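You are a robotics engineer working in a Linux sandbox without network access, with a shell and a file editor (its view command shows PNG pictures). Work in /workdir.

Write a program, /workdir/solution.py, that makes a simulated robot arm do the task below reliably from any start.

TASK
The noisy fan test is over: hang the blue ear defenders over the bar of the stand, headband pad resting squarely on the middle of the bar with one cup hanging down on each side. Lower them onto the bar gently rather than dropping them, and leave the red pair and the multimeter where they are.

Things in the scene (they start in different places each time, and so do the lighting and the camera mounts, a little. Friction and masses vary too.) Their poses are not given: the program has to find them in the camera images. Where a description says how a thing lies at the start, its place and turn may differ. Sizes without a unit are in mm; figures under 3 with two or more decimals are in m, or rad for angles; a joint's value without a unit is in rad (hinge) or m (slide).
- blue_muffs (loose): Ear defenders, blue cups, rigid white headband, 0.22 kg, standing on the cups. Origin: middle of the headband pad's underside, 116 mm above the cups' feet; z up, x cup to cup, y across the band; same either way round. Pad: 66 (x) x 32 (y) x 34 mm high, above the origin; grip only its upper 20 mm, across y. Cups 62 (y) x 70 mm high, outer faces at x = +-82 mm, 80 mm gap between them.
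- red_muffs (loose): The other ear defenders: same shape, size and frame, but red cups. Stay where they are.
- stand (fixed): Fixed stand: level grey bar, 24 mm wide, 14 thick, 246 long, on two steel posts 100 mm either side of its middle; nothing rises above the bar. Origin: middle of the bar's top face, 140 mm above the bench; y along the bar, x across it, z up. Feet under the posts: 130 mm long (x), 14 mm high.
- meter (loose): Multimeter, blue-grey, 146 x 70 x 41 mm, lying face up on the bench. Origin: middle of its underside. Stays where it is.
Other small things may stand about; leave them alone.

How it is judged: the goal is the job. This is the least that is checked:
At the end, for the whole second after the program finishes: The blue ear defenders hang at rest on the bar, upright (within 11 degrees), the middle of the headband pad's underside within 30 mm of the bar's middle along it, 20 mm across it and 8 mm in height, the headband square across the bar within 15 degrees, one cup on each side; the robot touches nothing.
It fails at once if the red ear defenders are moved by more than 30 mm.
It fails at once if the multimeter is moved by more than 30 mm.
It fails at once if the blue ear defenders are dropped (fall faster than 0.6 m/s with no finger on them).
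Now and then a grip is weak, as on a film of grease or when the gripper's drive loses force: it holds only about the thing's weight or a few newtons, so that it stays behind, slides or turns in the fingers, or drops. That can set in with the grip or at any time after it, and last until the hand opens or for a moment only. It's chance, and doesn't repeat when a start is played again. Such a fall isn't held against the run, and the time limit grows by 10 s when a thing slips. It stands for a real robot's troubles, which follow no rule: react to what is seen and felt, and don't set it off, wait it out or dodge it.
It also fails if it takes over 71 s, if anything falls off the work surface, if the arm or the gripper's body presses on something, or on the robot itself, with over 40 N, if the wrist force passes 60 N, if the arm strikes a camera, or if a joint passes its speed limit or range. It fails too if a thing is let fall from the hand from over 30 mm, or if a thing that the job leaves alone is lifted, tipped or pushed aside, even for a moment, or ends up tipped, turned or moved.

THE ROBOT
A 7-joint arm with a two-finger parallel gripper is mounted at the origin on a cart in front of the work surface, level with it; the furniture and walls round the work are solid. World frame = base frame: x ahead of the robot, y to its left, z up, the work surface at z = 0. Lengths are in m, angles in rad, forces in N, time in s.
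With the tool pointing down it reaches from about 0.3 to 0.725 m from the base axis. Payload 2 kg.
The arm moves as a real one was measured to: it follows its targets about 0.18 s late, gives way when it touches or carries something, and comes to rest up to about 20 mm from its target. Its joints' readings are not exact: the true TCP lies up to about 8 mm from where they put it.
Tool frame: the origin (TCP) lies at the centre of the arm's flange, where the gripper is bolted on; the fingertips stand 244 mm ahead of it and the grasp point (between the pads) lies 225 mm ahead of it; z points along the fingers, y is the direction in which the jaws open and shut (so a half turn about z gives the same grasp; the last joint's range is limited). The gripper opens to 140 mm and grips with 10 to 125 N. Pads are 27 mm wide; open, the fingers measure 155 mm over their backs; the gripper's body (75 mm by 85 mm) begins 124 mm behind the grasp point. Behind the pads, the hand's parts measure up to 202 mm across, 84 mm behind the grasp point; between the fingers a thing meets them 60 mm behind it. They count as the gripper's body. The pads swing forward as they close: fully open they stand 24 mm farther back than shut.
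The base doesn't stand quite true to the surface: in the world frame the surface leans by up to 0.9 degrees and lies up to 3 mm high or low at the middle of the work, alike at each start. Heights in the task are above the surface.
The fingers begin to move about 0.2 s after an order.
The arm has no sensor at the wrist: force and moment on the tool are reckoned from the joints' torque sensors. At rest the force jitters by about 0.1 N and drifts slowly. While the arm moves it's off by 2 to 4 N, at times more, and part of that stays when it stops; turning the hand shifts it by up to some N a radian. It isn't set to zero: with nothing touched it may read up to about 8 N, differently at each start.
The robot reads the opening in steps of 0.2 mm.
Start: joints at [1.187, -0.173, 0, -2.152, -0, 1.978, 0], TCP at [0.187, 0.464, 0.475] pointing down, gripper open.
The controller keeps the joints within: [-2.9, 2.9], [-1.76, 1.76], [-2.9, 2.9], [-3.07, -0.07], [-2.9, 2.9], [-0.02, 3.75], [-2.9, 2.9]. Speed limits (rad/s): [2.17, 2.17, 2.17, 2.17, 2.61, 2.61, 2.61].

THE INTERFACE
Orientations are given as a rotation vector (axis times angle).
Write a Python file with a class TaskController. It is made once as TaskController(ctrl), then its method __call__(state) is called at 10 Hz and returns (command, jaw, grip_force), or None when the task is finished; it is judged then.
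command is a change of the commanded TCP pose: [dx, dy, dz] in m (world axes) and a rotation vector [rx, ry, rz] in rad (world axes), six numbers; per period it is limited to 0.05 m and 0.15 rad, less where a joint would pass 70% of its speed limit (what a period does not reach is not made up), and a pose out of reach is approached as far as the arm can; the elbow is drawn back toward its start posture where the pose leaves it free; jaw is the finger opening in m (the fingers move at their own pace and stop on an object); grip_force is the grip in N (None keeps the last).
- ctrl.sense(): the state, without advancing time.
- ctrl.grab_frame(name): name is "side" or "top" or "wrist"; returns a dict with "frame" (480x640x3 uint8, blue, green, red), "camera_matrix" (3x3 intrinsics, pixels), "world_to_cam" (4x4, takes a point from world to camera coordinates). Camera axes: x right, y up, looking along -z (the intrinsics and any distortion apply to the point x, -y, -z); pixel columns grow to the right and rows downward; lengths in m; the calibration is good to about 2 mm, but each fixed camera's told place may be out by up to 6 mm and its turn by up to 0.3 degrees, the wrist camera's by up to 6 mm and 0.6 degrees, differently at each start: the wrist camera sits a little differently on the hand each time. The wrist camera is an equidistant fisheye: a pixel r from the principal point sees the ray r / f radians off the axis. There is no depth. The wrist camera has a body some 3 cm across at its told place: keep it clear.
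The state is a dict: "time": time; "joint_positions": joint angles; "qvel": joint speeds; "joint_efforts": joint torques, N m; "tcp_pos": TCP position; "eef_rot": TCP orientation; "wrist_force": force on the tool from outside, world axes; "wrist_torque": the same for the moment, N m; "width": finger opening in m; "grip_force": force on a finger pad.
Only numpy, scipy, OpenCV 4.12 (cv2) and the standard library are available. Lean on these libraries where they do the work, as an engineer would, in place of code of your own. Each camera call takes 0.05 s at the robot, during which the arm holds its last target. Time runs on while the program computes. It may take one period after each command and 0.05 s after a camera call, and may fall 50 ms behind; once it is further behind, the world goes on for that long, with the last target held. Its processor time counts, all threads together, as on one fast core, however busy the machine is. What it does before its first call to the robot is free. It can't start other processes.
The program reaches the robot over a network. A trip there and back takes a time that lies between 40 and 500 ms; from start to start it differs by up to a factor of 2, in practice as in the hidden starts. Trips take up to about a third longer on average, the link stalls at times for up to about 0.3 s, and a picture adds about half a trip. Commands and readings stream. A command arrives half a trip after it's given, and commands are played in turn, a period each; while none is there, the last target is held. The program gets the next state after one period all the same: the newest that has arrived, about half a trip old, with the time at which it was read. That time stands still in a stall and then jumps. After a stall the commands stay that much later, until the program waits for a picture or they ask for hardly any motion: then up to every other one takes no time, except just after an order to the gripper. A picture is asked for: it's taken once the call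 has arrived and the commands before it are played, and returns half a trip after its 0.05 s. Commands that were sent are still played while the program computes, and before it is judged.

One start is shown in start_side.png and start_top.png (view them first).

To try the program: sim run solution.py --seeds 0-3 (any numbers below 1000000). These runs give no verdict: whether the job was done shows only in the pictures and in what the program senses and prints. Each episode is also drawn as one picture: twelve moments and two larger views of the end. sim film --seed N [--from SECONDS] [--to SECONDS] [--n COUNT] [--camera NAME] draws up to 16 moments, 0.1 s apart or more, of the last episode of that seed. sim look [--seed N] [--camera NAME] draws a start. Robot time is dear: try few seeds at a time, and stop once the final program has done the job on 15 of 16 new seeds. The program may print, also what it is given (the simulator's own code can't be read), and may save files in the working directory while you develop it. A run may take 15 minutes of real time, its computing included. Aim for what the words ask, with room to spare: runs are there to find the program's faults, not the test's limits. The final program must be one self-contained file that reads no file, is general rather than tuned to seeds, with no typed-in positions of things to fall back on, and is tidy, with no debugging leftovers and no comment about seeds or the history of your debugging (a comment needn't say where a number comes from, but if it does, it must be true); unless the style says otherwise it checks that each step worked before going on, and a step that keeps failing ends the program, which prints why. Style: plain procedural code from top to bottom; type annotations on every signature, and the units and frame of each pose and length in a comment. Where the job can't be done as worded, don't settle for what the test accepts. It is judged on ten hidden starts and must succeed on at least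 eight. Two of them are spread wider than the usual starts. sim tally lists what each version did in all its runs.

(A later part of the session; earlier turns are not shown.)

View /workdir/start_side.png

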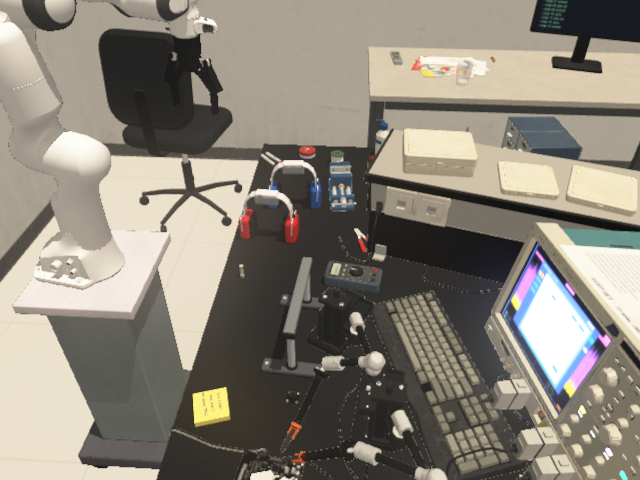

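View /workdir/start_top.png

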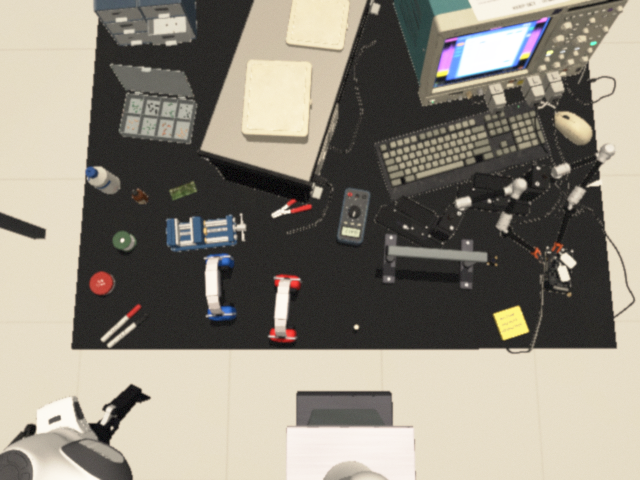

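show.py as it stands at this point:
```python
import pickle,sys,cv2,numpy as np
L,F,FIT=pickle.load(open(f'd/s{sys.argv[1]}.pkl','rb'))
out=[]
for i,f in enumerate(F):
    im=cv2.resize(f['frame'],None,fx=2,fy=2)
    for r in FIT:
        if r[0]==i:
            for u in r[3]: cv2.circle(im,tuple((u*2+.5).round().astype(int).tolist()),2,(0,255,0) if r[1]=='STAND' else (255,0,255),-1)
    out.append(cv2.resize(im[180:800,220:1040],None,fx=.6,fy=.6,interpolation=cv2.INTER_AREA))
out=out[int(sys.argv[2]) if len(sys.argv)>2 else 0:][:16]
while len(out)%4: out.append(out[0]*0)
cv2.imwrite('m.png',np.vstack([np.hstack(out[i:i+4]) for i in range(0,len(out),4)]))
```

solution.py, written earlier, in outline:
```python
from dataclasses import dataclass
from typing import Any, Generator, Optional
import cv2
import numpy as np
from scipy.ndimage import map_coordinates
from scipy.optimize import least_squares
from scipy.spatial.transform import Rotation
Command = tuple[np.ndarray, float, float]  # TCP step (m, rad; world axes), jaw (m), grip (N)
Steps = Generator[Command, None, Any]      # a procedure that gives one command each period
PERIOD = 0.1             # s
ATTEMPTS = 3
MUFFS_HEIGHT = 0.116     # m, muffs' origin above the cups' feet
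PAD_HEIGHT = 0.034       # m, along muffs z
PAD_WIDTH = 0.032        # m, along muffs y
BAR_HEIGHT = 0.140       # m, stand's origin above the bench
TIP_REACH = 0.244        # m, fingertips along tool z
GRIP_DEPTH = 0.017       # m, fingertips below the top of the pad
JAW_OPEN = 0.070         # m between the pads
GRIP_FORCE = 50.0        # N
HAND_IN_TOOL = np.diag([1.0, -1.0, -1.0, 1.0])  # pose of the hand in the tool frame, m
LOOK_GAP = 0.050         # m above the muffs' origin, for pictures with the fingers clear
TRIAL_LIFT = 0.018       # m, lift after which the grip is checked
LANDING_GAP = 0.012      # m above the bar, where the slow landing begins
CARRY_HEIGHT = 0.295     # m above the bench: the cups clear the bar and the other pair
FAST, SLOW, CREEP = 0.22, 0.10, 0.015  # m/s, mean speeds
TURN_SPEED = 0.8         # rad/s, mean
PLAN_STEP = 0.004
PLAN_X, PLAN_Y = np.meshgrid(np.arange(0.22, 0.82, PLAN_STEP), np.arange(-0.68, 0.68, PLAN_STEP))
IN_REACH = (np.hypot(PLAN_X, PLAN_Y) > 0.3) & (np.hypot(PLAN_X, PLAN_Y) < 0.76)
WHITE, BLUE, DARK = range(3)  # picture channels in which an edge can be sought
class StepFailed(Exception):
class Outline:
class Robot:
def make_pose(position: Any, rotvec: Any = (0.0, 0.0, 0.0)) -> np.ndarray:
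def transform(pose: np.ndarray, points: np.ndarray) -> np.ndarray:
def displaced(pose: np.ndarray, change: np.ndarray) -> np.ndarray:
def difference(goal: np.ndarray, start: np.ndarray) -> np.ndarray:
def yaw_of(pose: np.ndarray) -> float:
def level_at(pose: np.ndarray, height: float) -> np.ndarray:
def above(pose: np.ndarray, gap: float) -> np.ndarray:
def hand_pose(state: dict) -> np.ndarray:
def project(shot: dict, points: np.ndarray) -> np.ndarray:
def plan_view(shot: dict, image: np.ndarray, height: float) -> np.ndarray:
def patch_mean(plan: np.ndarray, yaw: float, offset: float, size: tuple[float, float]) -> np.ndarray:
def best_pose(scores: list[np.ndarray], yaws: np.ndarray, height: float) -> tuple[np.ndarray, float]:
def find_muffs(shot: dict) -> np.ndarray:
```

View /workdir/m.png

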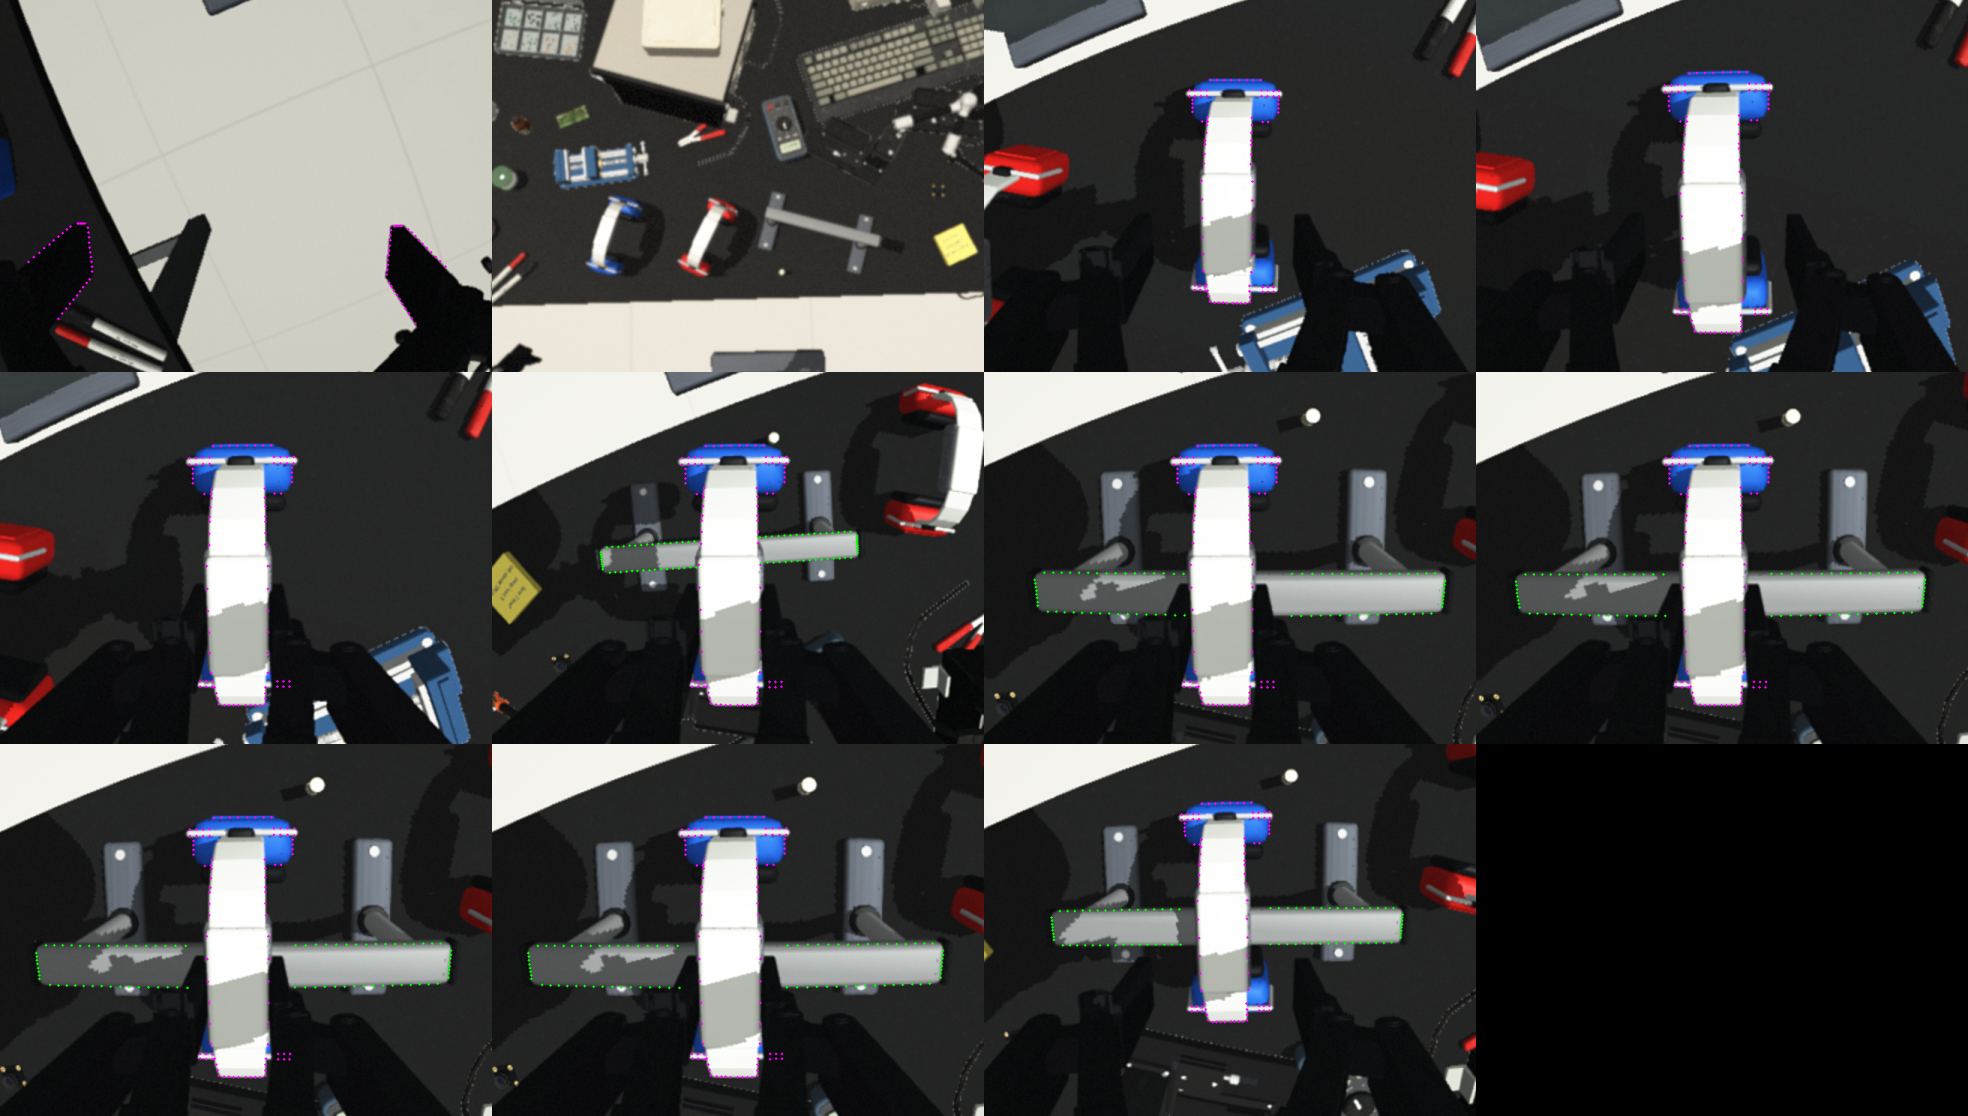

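```bash
cd /workdir; cat > lg.py <<'E'
import pickle,sys
from solution import *
np.set_printoptions(precision=1,suppress=True,linewidth=170)
L,F,FIT=pickle.load(open(f'd/s{sys.argv[1]}.pkl','rb'))
for l in L:
    if float(sys.argv[2])<l['time']<float(sys.argv[3]): print(f"{l['time']:.2f}",l['target'][:3,3]*1e3,hand_pose(l)[:3,3]*1e3,l['wrist_force'],f"{l['width']*1e3:.1f} {l['grip_force']:.1f} {l['jaw']}")
E
python3 lg.py 1 18.5 25; python3 show.py 1; sim film --seed 1 --from 21.5 --to 24.5 --n 12 --camera wrist
```

View /workdir/m.png

View /workdir/pics/film_5_1.png

```text
19.18 [515.5  -9.2 145.9] [507.5 -17.2 140.4] [-3.8 -4.8 -1.2] 28.9 49.0 0.0
19.27 [516.   -7.5 146.4] [507.4 -17.2 140.4] [-3.6 -4.8 -1.3] 28.9 49.0 0.0
19.38 [516.   -7.5 146.4] [507.5 -17.2 140.4] [-3.7 -4.7 -1.2] 28.9 49.0 0.0
19.47 [516.   -7.5 146.4] [507.5 -17.1 140.4] [-3.6 -4.9 -1.2] 28.9 49.0 0.0
19.55 [516.   -7.5 146.4] [507.5 -16.6 140.4] [-3.5 -5.  -1.5] 28.9 49.0 0.0
19.67 [516.   -7.5 146.4] [507.5 -13.6 140.4] [-4.2 -4.9 -2. ] 28.9 49.0 0.0
19.76 [516.   -7.5 146.4] [507.6 -10.9 140.4] [-4.6 -5.4 -2.7] 28.9 49.0 0.0
19.88 [516.   -7.5 146.2] [507.6  -8.9 140.4] [-4.3 -6.1 -3.1] 28.9 49.0 0.0
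20.63 [516.3  -7.5 145.2] [507.7  -8.9 140.5] [-4.3 -6.1 -3. ] 28.9 49.0 0.0
20.72 [516.7  -7.5 143.2] [507.7  -8.9 140.5] [-4.3 -6.1 -3.1] 28.9 49.0 0.0
20.83 [517.2  -7.5 140.7] [507.7  -8.9 140.5] [-4.3 -6.3 -3. ] 28.9 49.0 0.0
20.92 [517.8  -7.5 138.1] [507.7  -8.9 140.5] [-4.5 -6.1 -3. ] 28.9 49.0 0.0
21.03 [518.2  -7.6 136.1] [507.7  -8.9 140.5] [-4.5 -6.1 -3. ] 28.9 49.0 0.0
21.13 [518.4  -7.6 135.1] [507.7  -8.9 140.5] [-4.3 -6.1 -2.9] 28.9 49.0 0.0
21.23 [518.5  -7.6 134.9] [507.7  -8.9 140.4] [-4.3 -6.2 -3. ] 28.9 49.0 0.0
21.33 [518.5  -7.6 134.9] [507.5  -8.9 139.8] [-4.5 -5.7 -2. ] 28.9 49.0 0.0
21.41 [518.5  -7.6 134.9] [507.7  -8.9 139.1] [-5.1 -5.7  0.1] 28.9 49.2 0.0
21.52 [518.5  -7.6 134.9] [508.5  -9.  138.9] [-5.6 -5.3  1.7] 28.9 49.3 0.0
21.62 [518.5  -7.6 134.9] [508.9  -9.  139. ] [-5.8 -5.2  1.9] 28.9 49.3 0.0
21.73 [518.5  -7.6 134.9] [509.1  -9.  139. ] [-6.1 -5.4  2.1] 28.9 49.3 0.0
21.82 [518.5  -7.6 134.9] [509.2  -9.  139. ] [-5.8 -5.2  2.2] 28.9 49.3 0.07
22.57 [518.5  -7.6 134.9] [509.2  -9.  139. ] [-6.  -5.1  2.1] 28.9 49.3 0.07
22.67 [518.5  -7.6 134.9] [509.2  -9.  139. ] [-5.8 -5.3  2. ] 28.9 49.3 0.07
22.77 [518.5  -7.6 134.9] [509.2  -9.  139. ] [-5.8 -5.3  2.2] 28.9 49.3 0.07
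22.88 [518.5  -7.6 134.9] [509.2  -9.  139. ] [-5.8 -5.2  2.2] 28.9 49.3 0.07
22.98 [518.5  -7.6 134.9] [509.2  -9.  138.9] [-5.  -5.3 -0.7] 31.2 7.8 0.07
23.07 [518.5  -7.6 134.9] [509.7  -8.9 137.6] [-5.  -4.2  0.7] 55.4 0.0 0.07
23.18 [518.5  -7.6 136.3] [509.9  -8.9 135.8] [-4.5 -4.3  0.3] 70.0 0.0 0.07
23.27 [518.5  -7.6 143.6] [510.   -9.  134.6] [-4.1 -4.3  0.5] 70.0 0.0 0.07
23.37 [518.5  -7.6 157. ] [509.9  -9.  134.2] [-4.  -4.4  0.5] 70.0 0.0 0.07
23.48 [518.5  -7.6 172.9] [510.   -9.  134.2] [-4.  -4.2  0.5] 70.0 0.0 0.07
23.57 [518.5  -7.6 186.3] [510.   -9.  134.2] [-4.1 -4.2  0.5] 70.0 0.0 0.07
23.68 [518.5  -7.6 193.5] [510.   -9.  134.2] [-4.2 -4.3  0.7] 70.0 0.0 0.07
23.75 [518.5  -7.6 194.9] [510.1  -9.  134.3] [-4.3 -4.1  0.2] 70.0 0.0 0.07
23.88 [518.5  -7.6 194.9] [513.5  -9.2 137.5] [-4.4 -4.3 -1.6] 70.0 0.0 0.07
23.97 [518.5  -7.6 194.9] [516.6  -9.2 144.4] [-3.2 -3.2 -3. ] 70.0 0.0 0.07
24.07 [518.5  -7.6 194.9] [518.3  -9.2 157.1] [-4.  -4.3 -3.4] 70.0 0.0 0.07
24.17 [518.5  -7.6 194.9] [519.4  -9.2 172. ] [-4.5 -3.  -0.2] 70.0 0.0 0.07
24.25 [518.5  -7.6 194.9] [519.9  -9.2 182.3] [-4.1 -3.   0. ] 70.0 0.0 0.07
24.37 [518.5  -7.6 194.9] [520.   -9.1 189.8] [-4.3 -2.7 -0.9] 70.0 0.0 0.07
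picture: /workdir/pics/part_0_1.png
```

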